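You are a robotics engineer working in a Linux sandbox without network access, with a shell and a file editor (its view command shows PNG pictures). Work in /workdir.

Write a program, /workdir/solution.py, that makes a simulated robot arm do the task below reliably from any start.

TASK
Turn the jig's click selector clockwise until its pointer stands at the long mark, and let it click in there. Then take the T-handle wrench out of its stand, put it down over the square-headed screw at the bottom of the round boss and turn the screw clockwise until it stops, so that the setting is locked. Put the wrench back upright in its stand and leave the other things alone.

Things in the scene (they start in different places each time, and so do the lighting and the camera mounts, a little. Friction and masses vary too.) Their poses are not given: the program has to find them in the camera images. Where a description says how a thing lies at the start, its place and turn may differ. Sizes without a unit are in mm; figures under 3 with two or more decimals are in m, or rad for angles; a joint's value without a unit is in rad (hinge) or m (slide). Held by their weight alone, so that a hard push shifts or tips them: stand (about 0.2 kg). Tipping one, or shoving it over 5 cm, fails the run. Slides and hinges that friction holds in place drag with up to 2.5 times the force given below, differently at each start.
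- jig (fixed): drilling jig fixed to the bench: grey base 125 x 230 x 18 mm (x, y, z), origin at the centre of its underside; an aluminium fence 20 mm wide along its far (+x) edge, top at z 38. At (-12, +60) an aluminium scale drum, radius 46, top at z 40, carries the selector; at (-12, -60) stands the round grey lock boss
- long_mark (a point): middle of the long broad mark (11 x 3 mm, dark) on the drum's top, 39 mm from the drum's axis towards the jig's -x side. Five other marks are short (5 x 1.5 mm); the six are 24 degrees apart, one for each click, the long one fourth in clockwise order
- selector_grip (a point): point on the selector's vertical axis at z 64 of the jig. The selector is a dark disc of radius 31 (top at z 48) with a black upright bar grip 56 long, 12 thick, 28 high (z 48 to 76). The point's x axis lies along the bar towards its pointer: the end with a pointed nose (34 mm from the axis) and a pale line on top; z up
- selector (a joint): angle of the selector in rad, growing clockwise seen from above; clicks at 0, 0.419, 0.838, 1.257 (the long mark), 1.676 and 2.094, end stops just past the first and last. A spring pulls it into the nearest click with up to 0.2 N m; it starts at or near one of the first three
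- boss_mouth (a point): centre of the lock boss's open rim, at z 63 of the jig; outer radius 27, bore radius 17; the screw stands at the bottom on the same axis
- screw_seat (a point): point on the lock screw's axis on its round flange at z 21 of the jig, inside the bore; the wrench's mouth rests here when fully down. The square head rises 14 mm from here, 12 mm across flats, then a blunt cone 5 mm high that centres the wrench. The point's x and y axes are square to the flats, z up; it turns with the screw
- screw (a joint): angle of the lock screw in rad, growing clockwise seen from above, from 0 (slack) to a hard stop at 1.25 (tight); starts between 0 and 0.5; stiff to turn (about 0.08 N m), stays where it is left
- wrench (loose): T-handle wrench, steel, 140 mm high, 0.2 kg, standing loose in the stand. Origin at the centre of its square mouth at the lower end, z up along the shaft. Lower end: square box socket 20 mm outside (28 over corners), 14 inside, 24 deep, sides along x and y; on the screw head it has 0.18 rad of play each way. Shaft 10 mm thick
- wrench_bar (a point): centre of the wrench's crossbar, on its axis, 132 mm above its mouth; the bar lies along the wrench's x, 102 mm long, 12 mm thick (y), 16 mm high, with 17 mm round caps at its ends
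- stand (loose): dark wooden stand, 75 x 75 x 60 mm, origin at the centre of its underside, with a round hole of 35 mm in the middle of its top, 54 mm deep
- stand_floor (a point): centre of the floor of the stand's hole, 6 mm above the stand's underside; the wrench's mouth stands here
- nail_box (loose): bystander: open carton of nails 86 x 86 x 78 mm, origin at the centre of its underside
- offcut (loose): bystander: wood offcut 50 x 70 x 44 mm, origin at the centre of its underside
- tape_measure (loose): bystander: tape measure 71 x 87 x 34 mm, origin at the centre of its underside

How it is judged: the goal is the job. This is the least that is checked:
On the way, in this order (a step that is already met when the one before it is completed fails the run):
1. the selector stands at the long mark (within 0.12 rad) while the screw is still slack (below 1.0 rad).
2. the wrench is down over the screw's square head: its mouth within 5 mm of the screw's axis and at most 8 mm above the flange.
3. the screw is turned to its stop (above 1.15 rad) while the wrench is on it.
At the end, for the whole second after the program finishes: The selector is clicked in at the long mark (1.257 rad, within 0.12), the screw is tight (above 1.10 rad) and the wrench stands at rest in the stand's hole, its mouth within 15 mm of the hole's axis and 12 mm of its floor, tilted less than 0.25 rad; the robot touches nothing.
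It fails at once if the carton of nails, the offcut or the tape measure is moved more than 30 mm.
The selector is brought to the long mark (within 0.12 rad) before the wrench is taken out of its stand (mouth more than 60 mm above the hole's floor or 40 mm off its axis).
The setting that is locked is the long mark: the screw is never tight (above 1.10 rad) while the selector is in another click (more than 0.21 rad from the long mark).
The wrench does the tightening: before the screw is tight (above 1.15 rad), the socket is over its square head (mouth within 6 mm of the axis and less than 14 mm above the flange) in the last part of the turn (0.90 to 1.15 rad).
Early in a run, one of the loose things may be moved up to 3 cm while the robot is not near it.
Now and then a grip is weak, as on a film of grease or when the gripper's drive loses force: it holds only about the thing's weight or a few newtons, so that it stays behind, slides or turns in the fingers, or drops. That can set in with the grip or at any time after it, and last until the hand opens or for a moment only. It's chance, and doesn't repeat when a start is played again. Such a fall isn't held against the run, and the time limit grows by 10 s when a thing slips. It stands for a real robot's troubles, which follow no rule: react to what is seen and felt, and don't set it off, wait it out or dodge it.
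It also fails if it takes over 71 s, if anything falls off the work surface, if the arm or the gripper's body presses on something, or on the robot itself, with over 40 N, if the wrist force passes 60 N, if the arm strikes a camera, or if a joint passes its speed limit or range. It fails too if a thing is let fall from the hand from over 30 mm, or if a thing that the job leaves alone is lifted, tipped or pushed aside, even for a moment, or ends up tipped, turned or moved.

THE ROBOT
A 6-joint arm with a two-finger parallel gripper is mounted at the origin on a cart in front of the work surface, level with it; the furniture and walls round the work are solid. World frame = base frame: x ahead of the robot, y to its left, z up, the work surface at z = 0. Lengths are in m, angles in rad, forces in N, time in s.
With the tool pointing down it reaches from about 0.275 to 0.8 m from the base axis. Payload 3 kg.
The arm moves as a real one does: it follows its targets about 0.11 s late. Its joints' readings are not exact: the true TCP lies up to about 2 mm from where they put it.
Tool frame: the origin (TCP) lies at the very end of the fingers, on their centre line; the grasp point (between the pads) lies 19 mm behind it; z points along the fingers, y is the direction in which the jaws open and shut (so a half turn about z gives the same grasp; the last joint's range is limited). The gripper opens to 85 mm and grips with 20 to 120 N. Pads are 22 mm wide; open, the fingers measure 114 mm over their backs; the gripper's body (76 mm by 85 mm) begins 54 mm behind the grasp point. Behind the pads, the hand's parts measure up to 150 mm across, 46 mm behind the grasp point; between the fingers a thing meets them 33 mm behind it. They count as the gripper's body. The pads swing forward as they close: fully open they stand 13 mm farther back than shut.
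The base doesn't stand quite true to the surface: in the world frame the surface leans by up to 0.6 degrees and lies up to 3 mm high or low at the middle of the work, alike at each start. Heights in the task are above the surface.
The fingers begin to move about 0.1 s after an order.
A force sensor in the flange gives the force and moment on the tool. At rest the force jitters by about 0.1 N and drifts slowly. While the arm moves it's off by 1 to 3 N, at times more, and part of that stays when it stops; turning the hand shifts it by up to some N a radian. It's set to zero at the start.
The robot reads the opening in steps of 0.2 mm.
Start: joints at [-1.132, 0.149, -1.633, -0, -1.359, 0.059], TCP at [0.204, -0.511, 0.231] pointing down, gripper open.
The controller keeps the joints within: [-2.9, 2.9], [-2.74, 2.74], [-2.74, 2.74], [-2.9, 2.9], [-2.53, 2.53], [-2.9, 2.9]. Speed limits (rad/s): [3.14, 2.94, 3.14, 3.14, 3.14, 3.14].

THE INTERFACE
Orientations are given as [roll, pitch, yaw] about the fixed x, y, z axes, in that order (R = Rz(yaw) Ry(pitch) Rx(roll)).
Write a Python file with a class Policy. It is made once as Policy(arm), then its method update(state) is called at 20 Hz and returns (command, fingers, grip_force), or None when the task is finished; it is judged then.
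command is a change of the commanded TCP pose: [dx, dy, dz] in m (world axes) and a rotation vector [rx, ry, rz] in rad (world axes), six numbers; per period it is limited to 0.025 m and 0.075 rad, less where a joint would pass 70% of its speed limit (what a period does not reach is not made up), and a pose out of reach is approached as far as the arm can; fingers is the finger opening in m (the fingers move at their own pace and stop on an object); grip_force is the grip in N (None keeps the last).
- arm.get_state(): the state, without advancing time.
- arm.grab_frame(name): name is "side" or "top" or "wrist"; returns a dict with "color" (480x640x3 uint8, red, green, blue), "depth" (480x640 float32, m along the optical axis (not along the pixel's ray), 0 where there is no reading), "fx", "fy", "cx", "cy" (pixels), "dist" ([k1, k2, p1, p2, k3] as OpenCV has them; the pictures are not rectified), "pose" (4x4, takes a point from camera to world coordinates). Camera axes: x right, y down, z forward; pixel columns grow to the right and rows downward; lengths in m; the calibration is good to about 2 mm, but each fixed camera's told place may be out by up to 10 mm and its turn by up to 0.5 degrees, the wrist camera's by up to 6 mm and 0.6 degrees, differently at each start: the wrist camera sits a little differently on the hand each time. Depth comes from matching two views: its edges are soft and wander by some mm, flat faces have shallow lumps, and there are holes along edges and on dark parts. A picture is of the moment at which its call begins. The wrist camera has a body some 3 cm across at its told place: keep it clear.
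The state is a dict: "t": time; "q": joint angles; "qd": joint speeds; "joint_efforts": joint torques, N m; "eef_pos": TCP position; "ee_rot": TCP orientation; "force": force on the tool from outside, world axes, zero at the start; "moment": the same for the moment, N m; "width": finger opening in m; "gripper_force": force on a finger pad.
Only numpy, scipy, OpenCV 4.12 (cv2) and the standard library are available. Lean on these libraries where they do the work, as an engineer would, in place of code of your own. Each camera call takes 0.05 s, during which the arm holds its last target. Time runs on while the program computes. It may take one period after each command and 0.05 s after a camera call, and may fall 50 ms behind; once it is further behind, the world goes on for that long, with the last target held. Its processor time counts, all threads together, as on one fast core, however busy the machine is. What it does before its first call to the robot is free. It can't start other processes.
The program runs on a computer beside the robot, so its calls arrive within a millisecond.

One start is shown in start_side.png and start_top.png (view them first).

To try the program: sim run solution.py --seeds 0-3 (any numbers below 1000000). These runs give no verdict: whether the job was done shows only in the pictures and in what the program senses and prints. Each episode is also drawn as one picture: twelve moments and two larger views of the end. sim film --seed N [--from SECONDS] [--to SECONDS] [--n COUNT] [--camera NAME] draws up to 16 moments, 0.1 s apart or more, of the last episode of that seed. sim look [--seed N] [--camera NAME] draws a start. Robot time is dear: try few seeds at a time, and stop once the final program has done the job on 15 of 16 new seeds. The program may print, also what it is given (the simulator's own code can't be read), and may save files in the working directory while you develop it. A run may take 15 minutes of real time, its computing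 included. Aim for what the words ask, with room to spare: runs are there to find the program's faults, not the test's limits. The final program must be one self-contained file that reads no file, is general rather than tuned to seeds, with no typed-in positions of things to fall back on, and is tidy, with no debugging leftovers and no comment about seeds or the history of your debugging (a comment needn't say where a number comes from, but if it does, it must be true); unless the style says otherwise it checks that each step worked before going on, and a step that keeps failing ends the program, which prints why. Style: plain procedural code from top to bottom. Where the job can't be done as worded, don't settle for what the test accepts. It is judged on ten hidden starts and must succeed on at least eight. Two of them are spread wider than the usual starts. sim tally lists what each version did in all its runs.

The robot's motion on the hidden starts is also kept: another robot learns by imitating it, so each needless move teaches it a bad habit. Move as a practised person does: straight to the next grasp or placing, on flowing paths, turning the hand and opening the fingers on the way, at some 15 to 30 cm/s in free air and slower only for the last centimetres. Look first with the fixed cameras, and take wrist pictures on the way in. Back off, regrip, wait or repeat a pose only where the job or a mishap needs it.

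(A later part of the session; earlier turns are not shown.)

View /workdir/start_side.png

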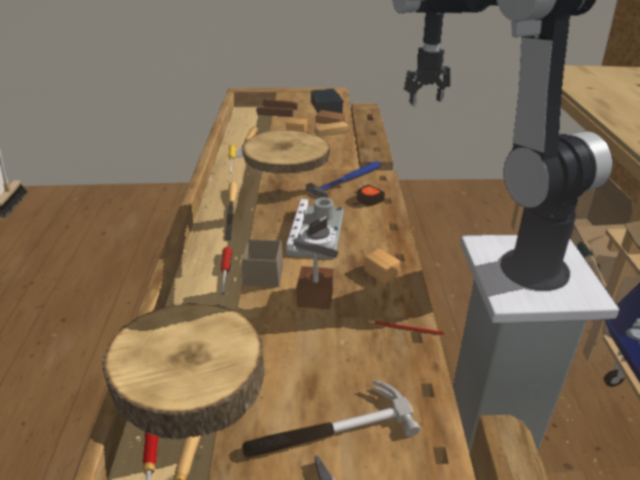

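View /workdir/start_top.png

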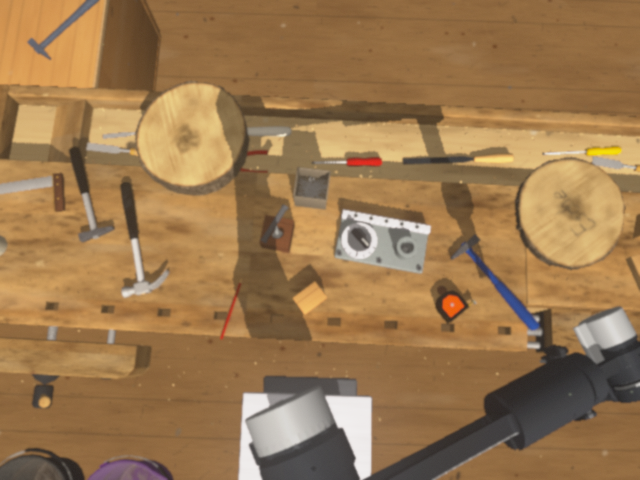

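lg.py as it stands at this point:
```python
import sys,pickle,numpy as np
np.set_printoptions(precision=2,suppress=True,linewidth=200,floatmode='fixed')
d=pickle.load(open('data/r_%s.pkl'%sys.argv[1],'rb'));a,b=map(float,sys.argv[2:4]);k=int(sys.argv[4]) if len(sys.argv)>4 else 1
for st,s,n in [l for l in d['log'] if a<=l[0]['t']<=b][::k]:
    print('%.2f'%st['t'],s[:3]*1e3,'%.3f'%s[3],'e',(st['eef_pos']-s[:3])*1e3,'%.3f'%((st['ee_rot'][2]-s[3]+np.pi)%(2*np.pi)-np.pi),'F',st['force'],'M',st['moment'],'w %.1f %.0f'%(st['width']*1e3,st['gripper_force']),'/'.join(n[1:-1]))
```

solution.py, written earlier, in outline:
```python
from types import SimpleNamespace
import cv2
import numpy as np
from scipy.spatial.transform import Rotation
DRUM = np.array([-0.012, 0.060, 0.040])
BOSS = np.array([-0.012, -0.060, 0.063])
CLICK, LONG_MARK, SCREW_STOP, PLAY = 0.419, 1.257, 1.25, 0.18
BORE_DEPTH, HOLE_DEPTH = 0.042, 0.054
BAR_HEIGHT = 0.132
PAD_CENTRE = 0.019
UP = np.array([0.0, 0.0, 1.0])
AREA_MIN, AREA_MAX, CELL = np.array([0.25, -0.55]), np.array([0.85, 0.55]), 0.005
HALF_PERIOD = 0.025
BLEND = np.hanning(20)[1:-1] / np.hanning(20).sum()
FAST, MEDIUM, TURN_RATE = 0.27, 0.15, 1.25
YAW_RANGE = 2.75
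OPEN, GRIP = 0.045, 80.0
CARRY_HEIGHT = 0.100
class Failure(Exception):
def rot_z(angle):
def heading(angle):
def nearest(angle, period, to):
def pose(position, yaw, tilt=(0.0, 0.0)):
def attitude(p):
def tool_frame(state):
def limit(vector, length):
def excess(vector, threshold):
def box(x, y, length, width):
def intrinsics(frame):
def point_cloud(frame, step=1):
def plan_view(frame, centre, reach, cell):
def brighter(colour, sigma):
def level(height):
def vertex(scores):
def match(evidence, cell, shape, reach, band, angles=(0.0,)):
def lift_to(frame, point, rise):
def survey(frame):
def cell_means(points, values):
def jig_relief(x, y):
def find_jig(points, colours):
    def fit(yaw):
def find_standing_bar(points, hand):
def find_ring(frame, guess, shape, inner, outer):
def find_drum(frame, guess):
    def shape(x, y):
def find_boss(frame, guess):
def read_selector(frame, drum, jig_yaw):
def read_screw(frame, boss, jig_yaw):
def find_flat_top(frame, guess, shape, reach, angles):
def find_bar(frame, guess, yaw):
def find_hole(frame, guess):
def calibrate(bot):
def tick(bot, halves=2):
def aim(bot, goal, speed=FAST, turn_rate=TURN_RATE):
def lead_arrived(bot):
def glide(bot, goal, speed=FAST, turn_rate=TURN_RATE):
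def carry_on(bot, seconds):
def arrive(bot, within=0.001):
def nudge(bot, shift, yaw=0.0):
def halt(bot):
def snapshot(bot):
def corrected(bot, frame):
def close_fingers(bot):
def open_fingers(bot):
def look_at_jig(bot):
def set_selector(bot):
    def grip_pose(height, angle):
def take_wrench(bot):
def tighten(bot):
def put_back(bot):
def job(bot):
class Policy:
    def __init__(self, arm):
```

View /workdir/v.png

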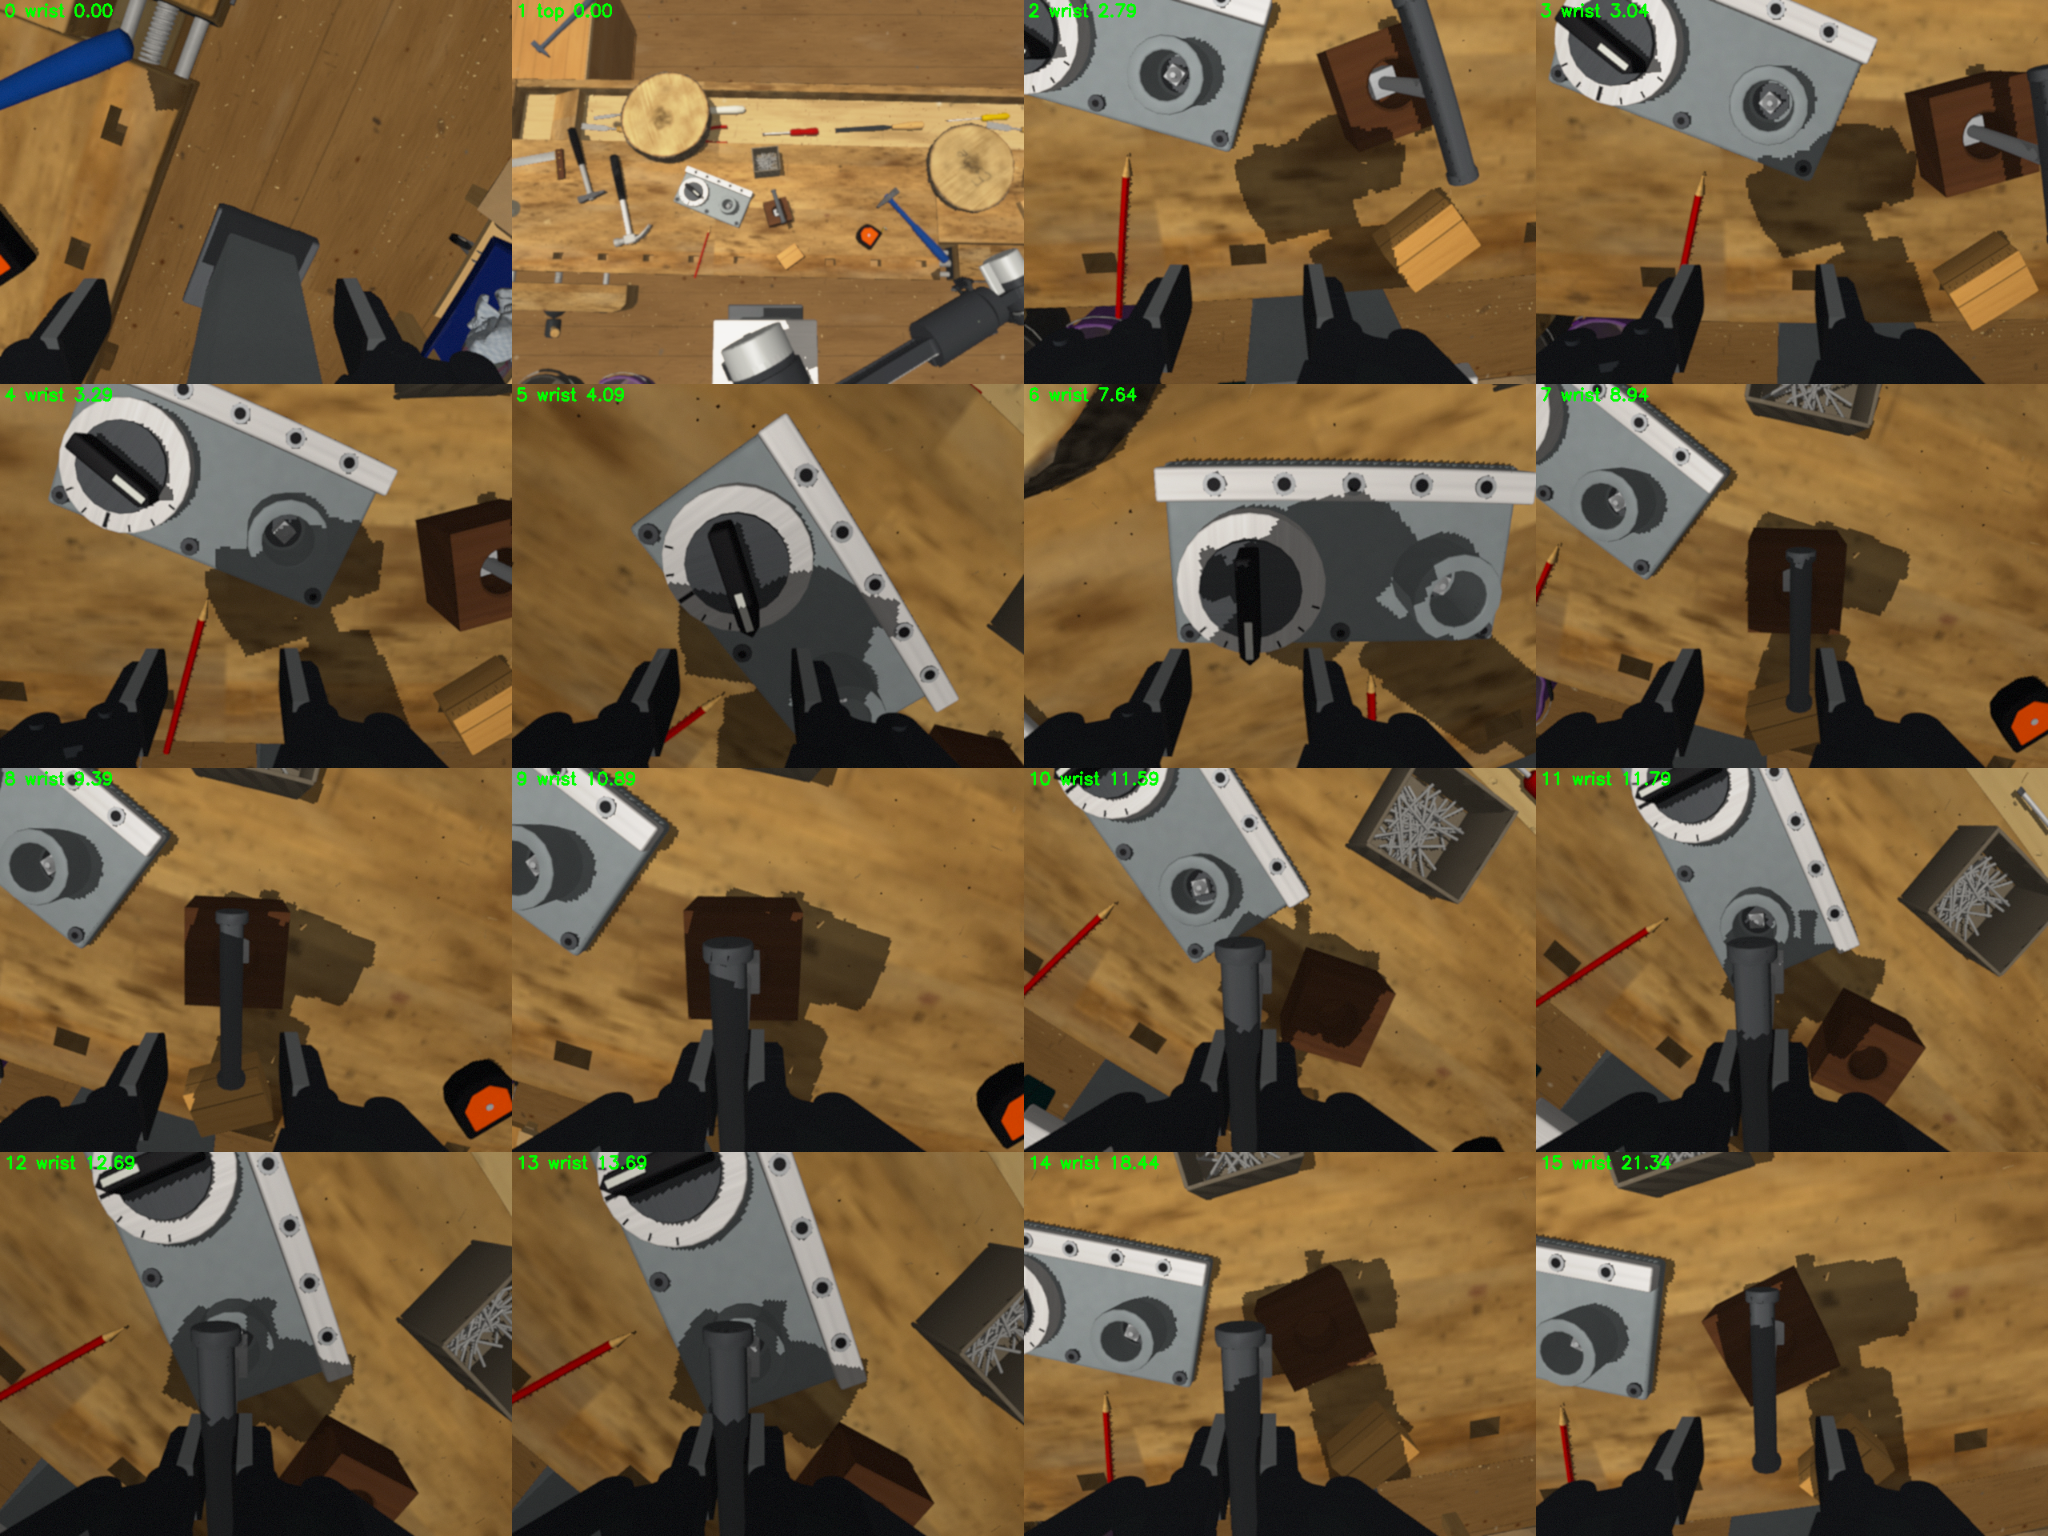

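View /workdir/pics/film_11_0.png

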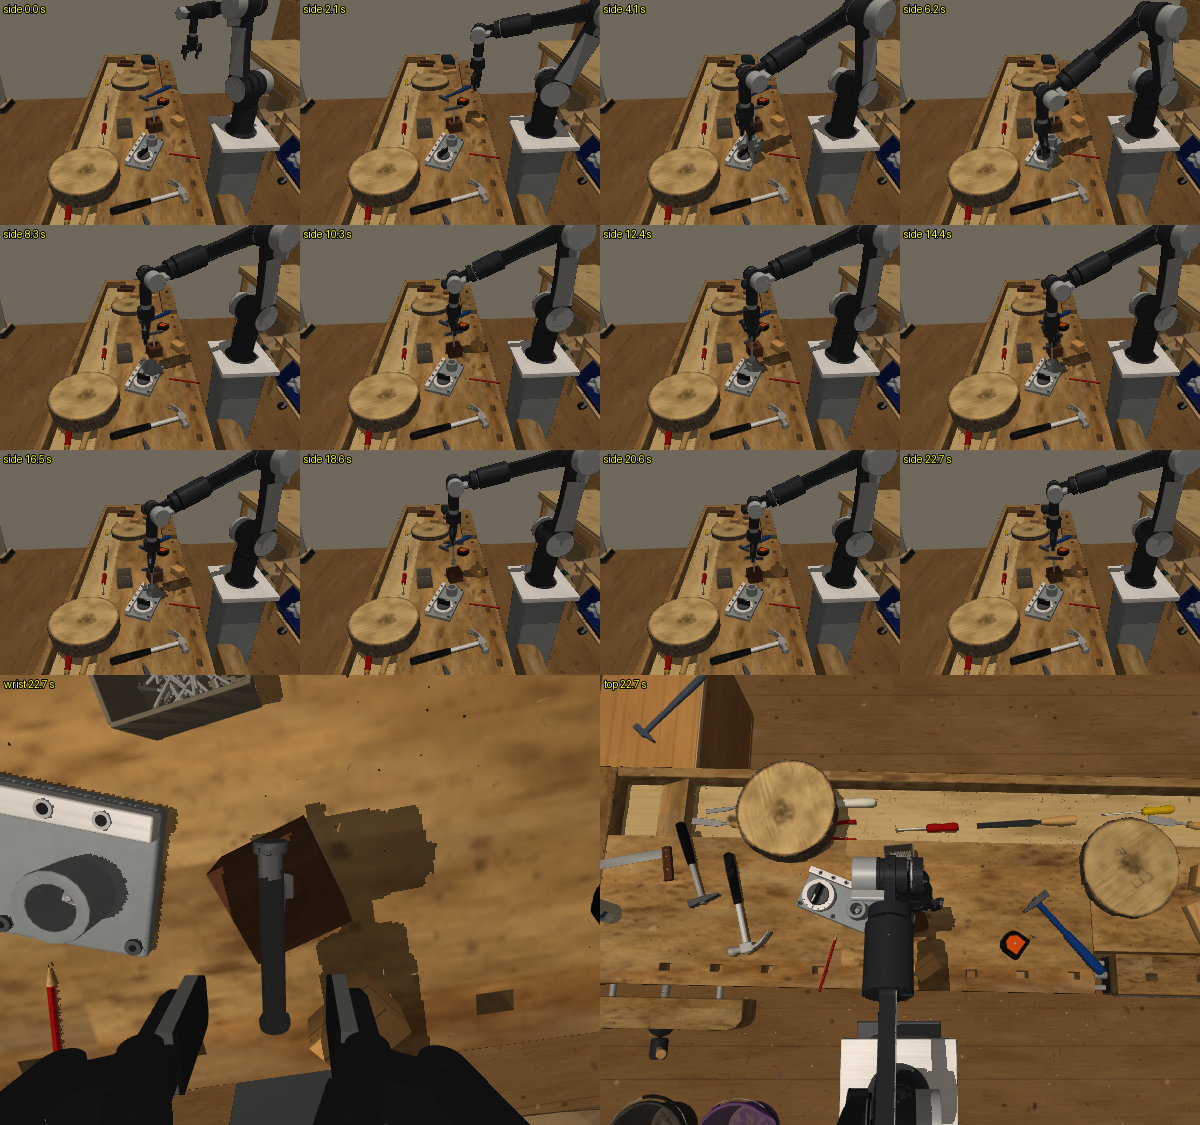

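```bash
cd /workdir; cat > z3.py <<'E'
from solution import *
import pickle
np.set_printoptions(precision=2,suppress=True,linewidth=170)
rows=[]
for r in (4135,2498):
    d=pickle.load(open('data/r_%d.pkl'%r,'rb'));told=np.linalg.solve(tool_frame(d['log'][0][0]),d['fr'][0]['pose'])
    bot=SimpleNamespace(told_mount=told);bot.mount_shift,bot.mount_turn=d['fr'][-1]['cal']
    g=[l for l in d['log'] if 'close_fingers' in l[2] and 'take_wrench' in l[2]][-1][0];G=tool_frame(g)@np.diag([1,-1,-1,1])
    row=[]
    for i in (7,8,9,10,14):
        f=dict(d['fr'][i]);f['tool']=f['pose']@np.linalg.inv(told);corrected(bot,f)
        f['pose']=np.linalg.inv(G if i<9 else f['tool']@np.diag([1,-1,-1,1]))@f['pose']
        col,h=plan_view(f,np.array([0,0,.027]),.07,.00015)
        a=np.uint8(np.clip(col[...,::-1]*2,0,255));b=cv2.applyColorMap(np.uint8(np.clip(np.nan_to_num(h+.02)/.025,0,1)*255),cv2.COLORMAP_TURBO);b[np.isnan(h)]=0
        im=np.hstack([a[367:567],b[367:567]])
        for x in (-51,0,51):
            for o in (0,935): cv2.line(im,(int(467+x/.15)+o,0),(int(467+x/.15)+o,200),(0,255,0))
        cv2.line(im,(0,100),(1900,100),(0,255,0))
        rows.append(im)
cv2.imwrite('v.png',np.vstack(rows))
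E
python3 z3.py; python3 lg.py 2498 18.2 19.2;  python3 lg.py 2498 22.2 23.6 2; python3 lg.py 2498 3.3 5.2 2
```

View /workdir/v.png

```text
18.21 [ 539.05 -246.55  137.15] -1.173 e [0.09 0.16 1.20] 0.067 F [ 1.24 -1.50 13.37] M [-0.43 -0.19  0.14] w 10.4 82 tighten
18.26 [ 539.07 -246.64  137.15] -1.193 e [0.07 0.25 1.20] 0.067 F [ 2.17 -1.21 13.33] M [-0.43 -0.16  0.14] w 10.4 82 tighten
18.31 [ 539.07 -246.64  137.15] -1.193 e [0.08 0.23 1.13] 0.047 F [ 1.40 -1.85 20.37] M [-0.46 -0.18  0.20] w 10.4 83 tighten/glide
18.36 [ 539.07 -246.64  137.15] -1.189 e [0.08 0.22 1.09] 0.025 F [ 0.84 -1.04 24.52] M [-0.49 -0.15  0.24] w 10.4 84 tighten/glide
18.41 [ 539.07 -246.64  137.15] -1.179 e [0.09 0.22 1.09] 0.004 F [ 1.02 -1.46 24.32] M [-0.50 -0.12  0.27] w 10.4 84 tighten/glide
18.46 [ 539.07 -246.64  137.15] -1.158 e [0.08 0.22 1.09] -0.020 F [ 0.18 -1.63 24.36] M [-0.49 -0.11  0.25] w 10.4 84 tighten/carry_on
18.51 [ 539.07 -246.64  137.15] -1.128 e [0.08 0.22 1.09] -0.051 F [ 0.15 -1.51 24.03] M [-0.49 -0.11  0.24] w 10.4 84 tighten/carry_on
18.56 [ 539.07 -246.64  137.15] -1.093 e [0.09 0.22 1.09] -0.074 F [ 0.79 -1.73 23.62] M [-0.46 -0.19  0.08] w 10.4 84 tighten/carry_on
18.61 [ 539.07 -246.64  137.15] -1.060 e [0.09 0.22 1.09] -0.087 F [ 1.70 -0.50 23.96] M [-0.44 -0.23  0.04] w 10.4 84 tighten/carry_on
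18.66 [ 539.07 -246.64  137.21] -1.035 e [0.10 0.22 1.03] -0.085 F [ 2.23 -1.33 24.21] M [-0.40 -0.27  0.01] w 10.4 84 tighten/glide
18.71 [ 539.06 -246.63  137.65] -1.021 e [0.10 0.22 0.60] -0.070 F [ 1.87 -1.58 23.81] M [-0.35 -0.26 -0.03] w 10.4 84 tighten/glide
18.76 [ 539.05 -246.61  138.93] -1.015 e [ 0.11  0.21 -0.69] -0.049 F [ 2.07 -0.75 24.02] M [-0.30 -0.23 -0.02] w 10.4 84 tighten/glide
18.81 [ 539.03 -246.57  141.52] -1.013 e [ 0.14  0.17 -3.28] -0.029 F [ 1.93  0.08 24.01] M [-0.23 -0.21  0.00] w 10.4 84 tighten/glide
18.86 [ 538.99 -246.50  145.67] -1.013 e [ 0.17  0.10 -7.43] -0.015 F [ 1.71 -0.33 24.75] M [-0.21 -0.21 -0.01] w 10.4 84 tighten/glide
18.91 [ 538.93 -246.40  151.27] -1.013 e [  0.34  -0.03 -12.94] -0.007 F [ 1.51 -0.92 14.53] M [-0.22 -0.03 -0.01] w 10.4 82 tighten/glide
18.96 [ 538.87 -246.29  157.98] -1.013 e [ -0.23   0.13 -19.46] -0.002 F [ 3.33 -1.23  1.17] M [-0.33 -0.53  0.03] w 10.4 80 tighten/glide
19.01 [ 538.80 -246.16  165.28] -1.013 e [ -1.37   0.49 -26.03] -0.000 F [ 5.02 -2.20 -4.47] M [-0.73 -1.35  0.05] w 10.4 80 tighten/glide
19.06 [ 538.73 -246.04  172.77] -1.013 e [ -1.80   0.55 -30.14] 0.001 F [ 6.26 -2.58 -5.80] M [-0.89 -1.76  0.06] w 10.4 80 tighten/glide
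19.11 [ 538.66 -245.91  180.27] -1.013 e [ -1.54   0.34 -31.25] 0.001 F [ 5.45 -2.35 -4.82] M [-0.86 -1.52  0.06] w 10.4 80 tighten/glide
19.16 [ 538.59 -245.78  187.76] -1.013 e [ -1.51   0.26 -31.14] 0.001 F [ 2.88 -0.33 -3.31] M [-0.09 -0.70  0.02] w 10.4 80 tighten/glide
22.21 [564.16 275.46 135.43] -1.013 e [ 0.53 -0.85 16.28] 0.000 F [ 1.06  0.51 -1.82] M [-0.00  0.00  0.01] w 10.4 80 put_back/arrive
22.31 [564.16 275.46 130.44] -1.013 e [ 0.17 -0.47 10.31] 0.001 F [ 1.02  0.82 -2.83] M [0.02 0.01 0.01] w 10.4 80 put_back/arrive
22.41 [564.16 275.46 129.26] -1.013 e [-0.32 -0.12  3.79] 0.000 F [ 0.39  0.74 -2.56] M [0.01 0.02 0.02] w 10.4 80 put_back/arrive
22.51 [564.16 275.46 128.22] -1.013 e [-0.30 -0.07  1.79] 0.000 F [ 0.53  0.68 -1.43] M [-0.01 -0.00  0.02] w 10.4 80 put_back
22.61 [564.16 275.46 127.22] -1.013 e [0.04 0.12 2.23] 0.000 F [ 0.40  1.39 -1.06] M [-0.00 -0.01  0.01] w 10.4 80 put_back
22.71 [564.16 275.46 126.22] -1.013 e [0.19 0.21 2.53] 0.000 F [ 0.82  1.37 -1.75] M [-0.00 -0.02  0.02] w 10.4 80 put_back
22.81 [564.16 275.46 125.22] -1.013 e [0.09 0.15 2.39] 0.000 F [ 1.15  1.17 -1.33] M [-0.00  0.00  0.02] w 10.4 80 put_back
22.91 [564.16 275.46 124.22] -1.013 e [0.00 0.10 2.21] 0.000 F [ 1.20  1.38 -1.35] M [-0.00  0.00  0.03] w 10.4 80 put_back
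23.01 [564.16 275.46 123.22] -1.013 e [-0.03  0.08  2.12] 0.000 F [ 0.48  1.49 -1.07] M [-0.01 -0.00  0.01] w 10.4 80 put_back
23.11 [564.16 275.46 122.72] -1.013 e [0.09 0.14 1.84] 0.000 F [0.26 1.60 8.52] M [-0.07  0.10  0.01] w 10.4 81 put_back/open_fingers
23.21 [564.16 275.46 122.72] -1.013 e [0.31 0.25 1.84] 0.000 F [-0.16  1.09  9.05] M [-0.16  0.28  0.01] w 10.4 81 put_back/open_fingers
23.31 [564.16 275.46 122.78] -1.013 e [0.26 0.24 1.01] 0.000 F [0.90 0.77 0.97] M [-0.00 -0.01  0.03] w 23.8 0 put_back/glide
23.41 [564.16 275.46 124.50] -1.013 e [ 0.02  0.10 -1.24] 0.000 F [0.68 0.72 0.46] M [ 0.00 -0.00  0.01] w 38.7 0 put_back/glide
23.51 [564.16 275.46 131.24] -1.013 e [ 0.02  0.11 -7.98] 0.000 F [0.84 1.05 0.64] M [-0.02 -0.00  0.01] w 45.0 0 put_back/glide
3.31 [ 494.64 -131.70   63.25] 0.772 e [ 0.29 -0.19 18.59] 0.007 F [-0.70  7.02 -0.20] M [0.04 0.01 0.10] w 45.0 0 set_selector/arrive
3.41 [ 494.65 -131.72   58.59] 0.770 e [-0.27 -0.07 10.01] 0.004 F [0.54 6.14 0.20] M [ 0.04 -0.00  0.10] w 45.0 0 set_selector/arrive
3.51 [ 494.65 -131.73   57.82] 0.770 e [-0.55 -0.01  2.83] 0.002 F [-0.15  7.09 -0.91] M [0.03 0.01 0.09] w 45.0 0 set_selector/close_fingers
3.61 [ 494.65 -131.73   57.81] 0.770 e [-0.30 -0.05  0.45] 0.000 F [ 0.40  6.86 -0.47] M [0.04 0.01 0.10] w 45.0 0 set_selector/close_fingers
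3.71 [ 494.65 -131.73   57.81] 0.770 e [ 0.05 -0.13  0.41] 0.000 F [ 0.36  6.72 -0.78] M [0.03 0.01 0.10] w 31.8 0 set_selector/close_fingers
3.81 [ 494.65 -131.73   57.81] 0.770 e [ 0.14 -0.15  0.41] 0.000 F [-0.49  6.73 -0.39] M [-0.20 -0.18  0.13] w 16.7 2 set_selector/close_fingers
3.91 [ 494.81 -131.48   57.81] 0.766 e [ 1.68 -1.96  0.77] 0.005 F [-2.12 -4.89 19.14] M [-1.37  0.77  0.11] w 10.2 82 set_selector
4.01 [ 495.11 -130.98   57.81] 0.740 e [ 1.38 -2.45  0.77] 0.029 F [-2.40 -4.75 18.32] M [-1.43  0.80  0.18] w 10.2 82 set_selector
4.11 [ 495.45 -130.48   57.81] 0.675 e [ 1.04 -2.96  0.77] 0.078 F [-1.23 -4.63 17.44] M [-1.50  0.82  0.49] w 10.2 82 set_selector
4.21 [ 495.77 -130.03   57.81] 0.582 e [ 0.72 -3.41  0.77] 0.125 F [-1.73 -6.18 16.59] M [-1.62  0.72  1.06] w 10.2 84 set_selector
4.31 [ 496.09 -129.59   57.81] 0.485 e [ 0.41 -3.85  0.78] 0.146 F [-1.66 -5.48 18.21] M [-1.65  0.74  1.67] w 10.4 92 set_selector
4.41 [ 496.31 -129.28   57.81] 0.409 e [ 0.21 -4.10  0.79] 0.131 F [ -4.43 -11.42  20.77] M [-2.79  1.08  2.05] w 10.4 101 set_selector
4.51 [ 496.40 -129.24   57.81] 0.371 e [ 0.12 -4.11  0.79] 0.084 F [ -4.42 -13.97  19.31] M [-3.21  1.18  1.97] w 10.4 100 set_selector
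4.61 [ 496.47 -129.21   57.81] 0.364 e [ 0.05 -4.14  0.78] 0.035 F [ -3.98 -14.17  18.26] M [-3.20  1.03  1.49] w 10.4 90 set_selector/open_fingers
4.71 [ 496.47 -129.21   57.81] 0.364 e [ 0.03 -4.14  0.76] 0.009 F [ -3.03 -14.29  15.81] M [-3.11  1.03  0.81] w 10.2 83 set_selector/open_fingers
4.81 [ 496.47 -129.21   57.93] 0.364 e [ 0.08 -2.80  0.10] 0.001 F [1.29 5.33 0.78] M [ 0.01 -0.01  0.09] w 23.6 0 set_selector/glide
4.91 [ 496.43 -129.26   61.02] 0.364 e [ 0.19 -1.69 -3.33] 0.001 F [1.04 4.96 0.54] M [ 0.04 -0.02  0.08] w 38.5 0 set_selector/glide
5.01 [ 496.27 -129.49   73.14] 0.364 e [ -1.34  -0.38 -15.51] 0.001 F [1.14 5.04 0.19] M [ 0.03 -0.03  0.08] w 45.0 0 set_selector/glide
5.11 [ 495.98 -129.89   95.30] 0.364 e [ -4.45   1.11 -34.76] 0.001 F [ 0.85  5.60 -1.23] M [0.04 0.01 0.09] w 45.0 0 set_selector/glide
```

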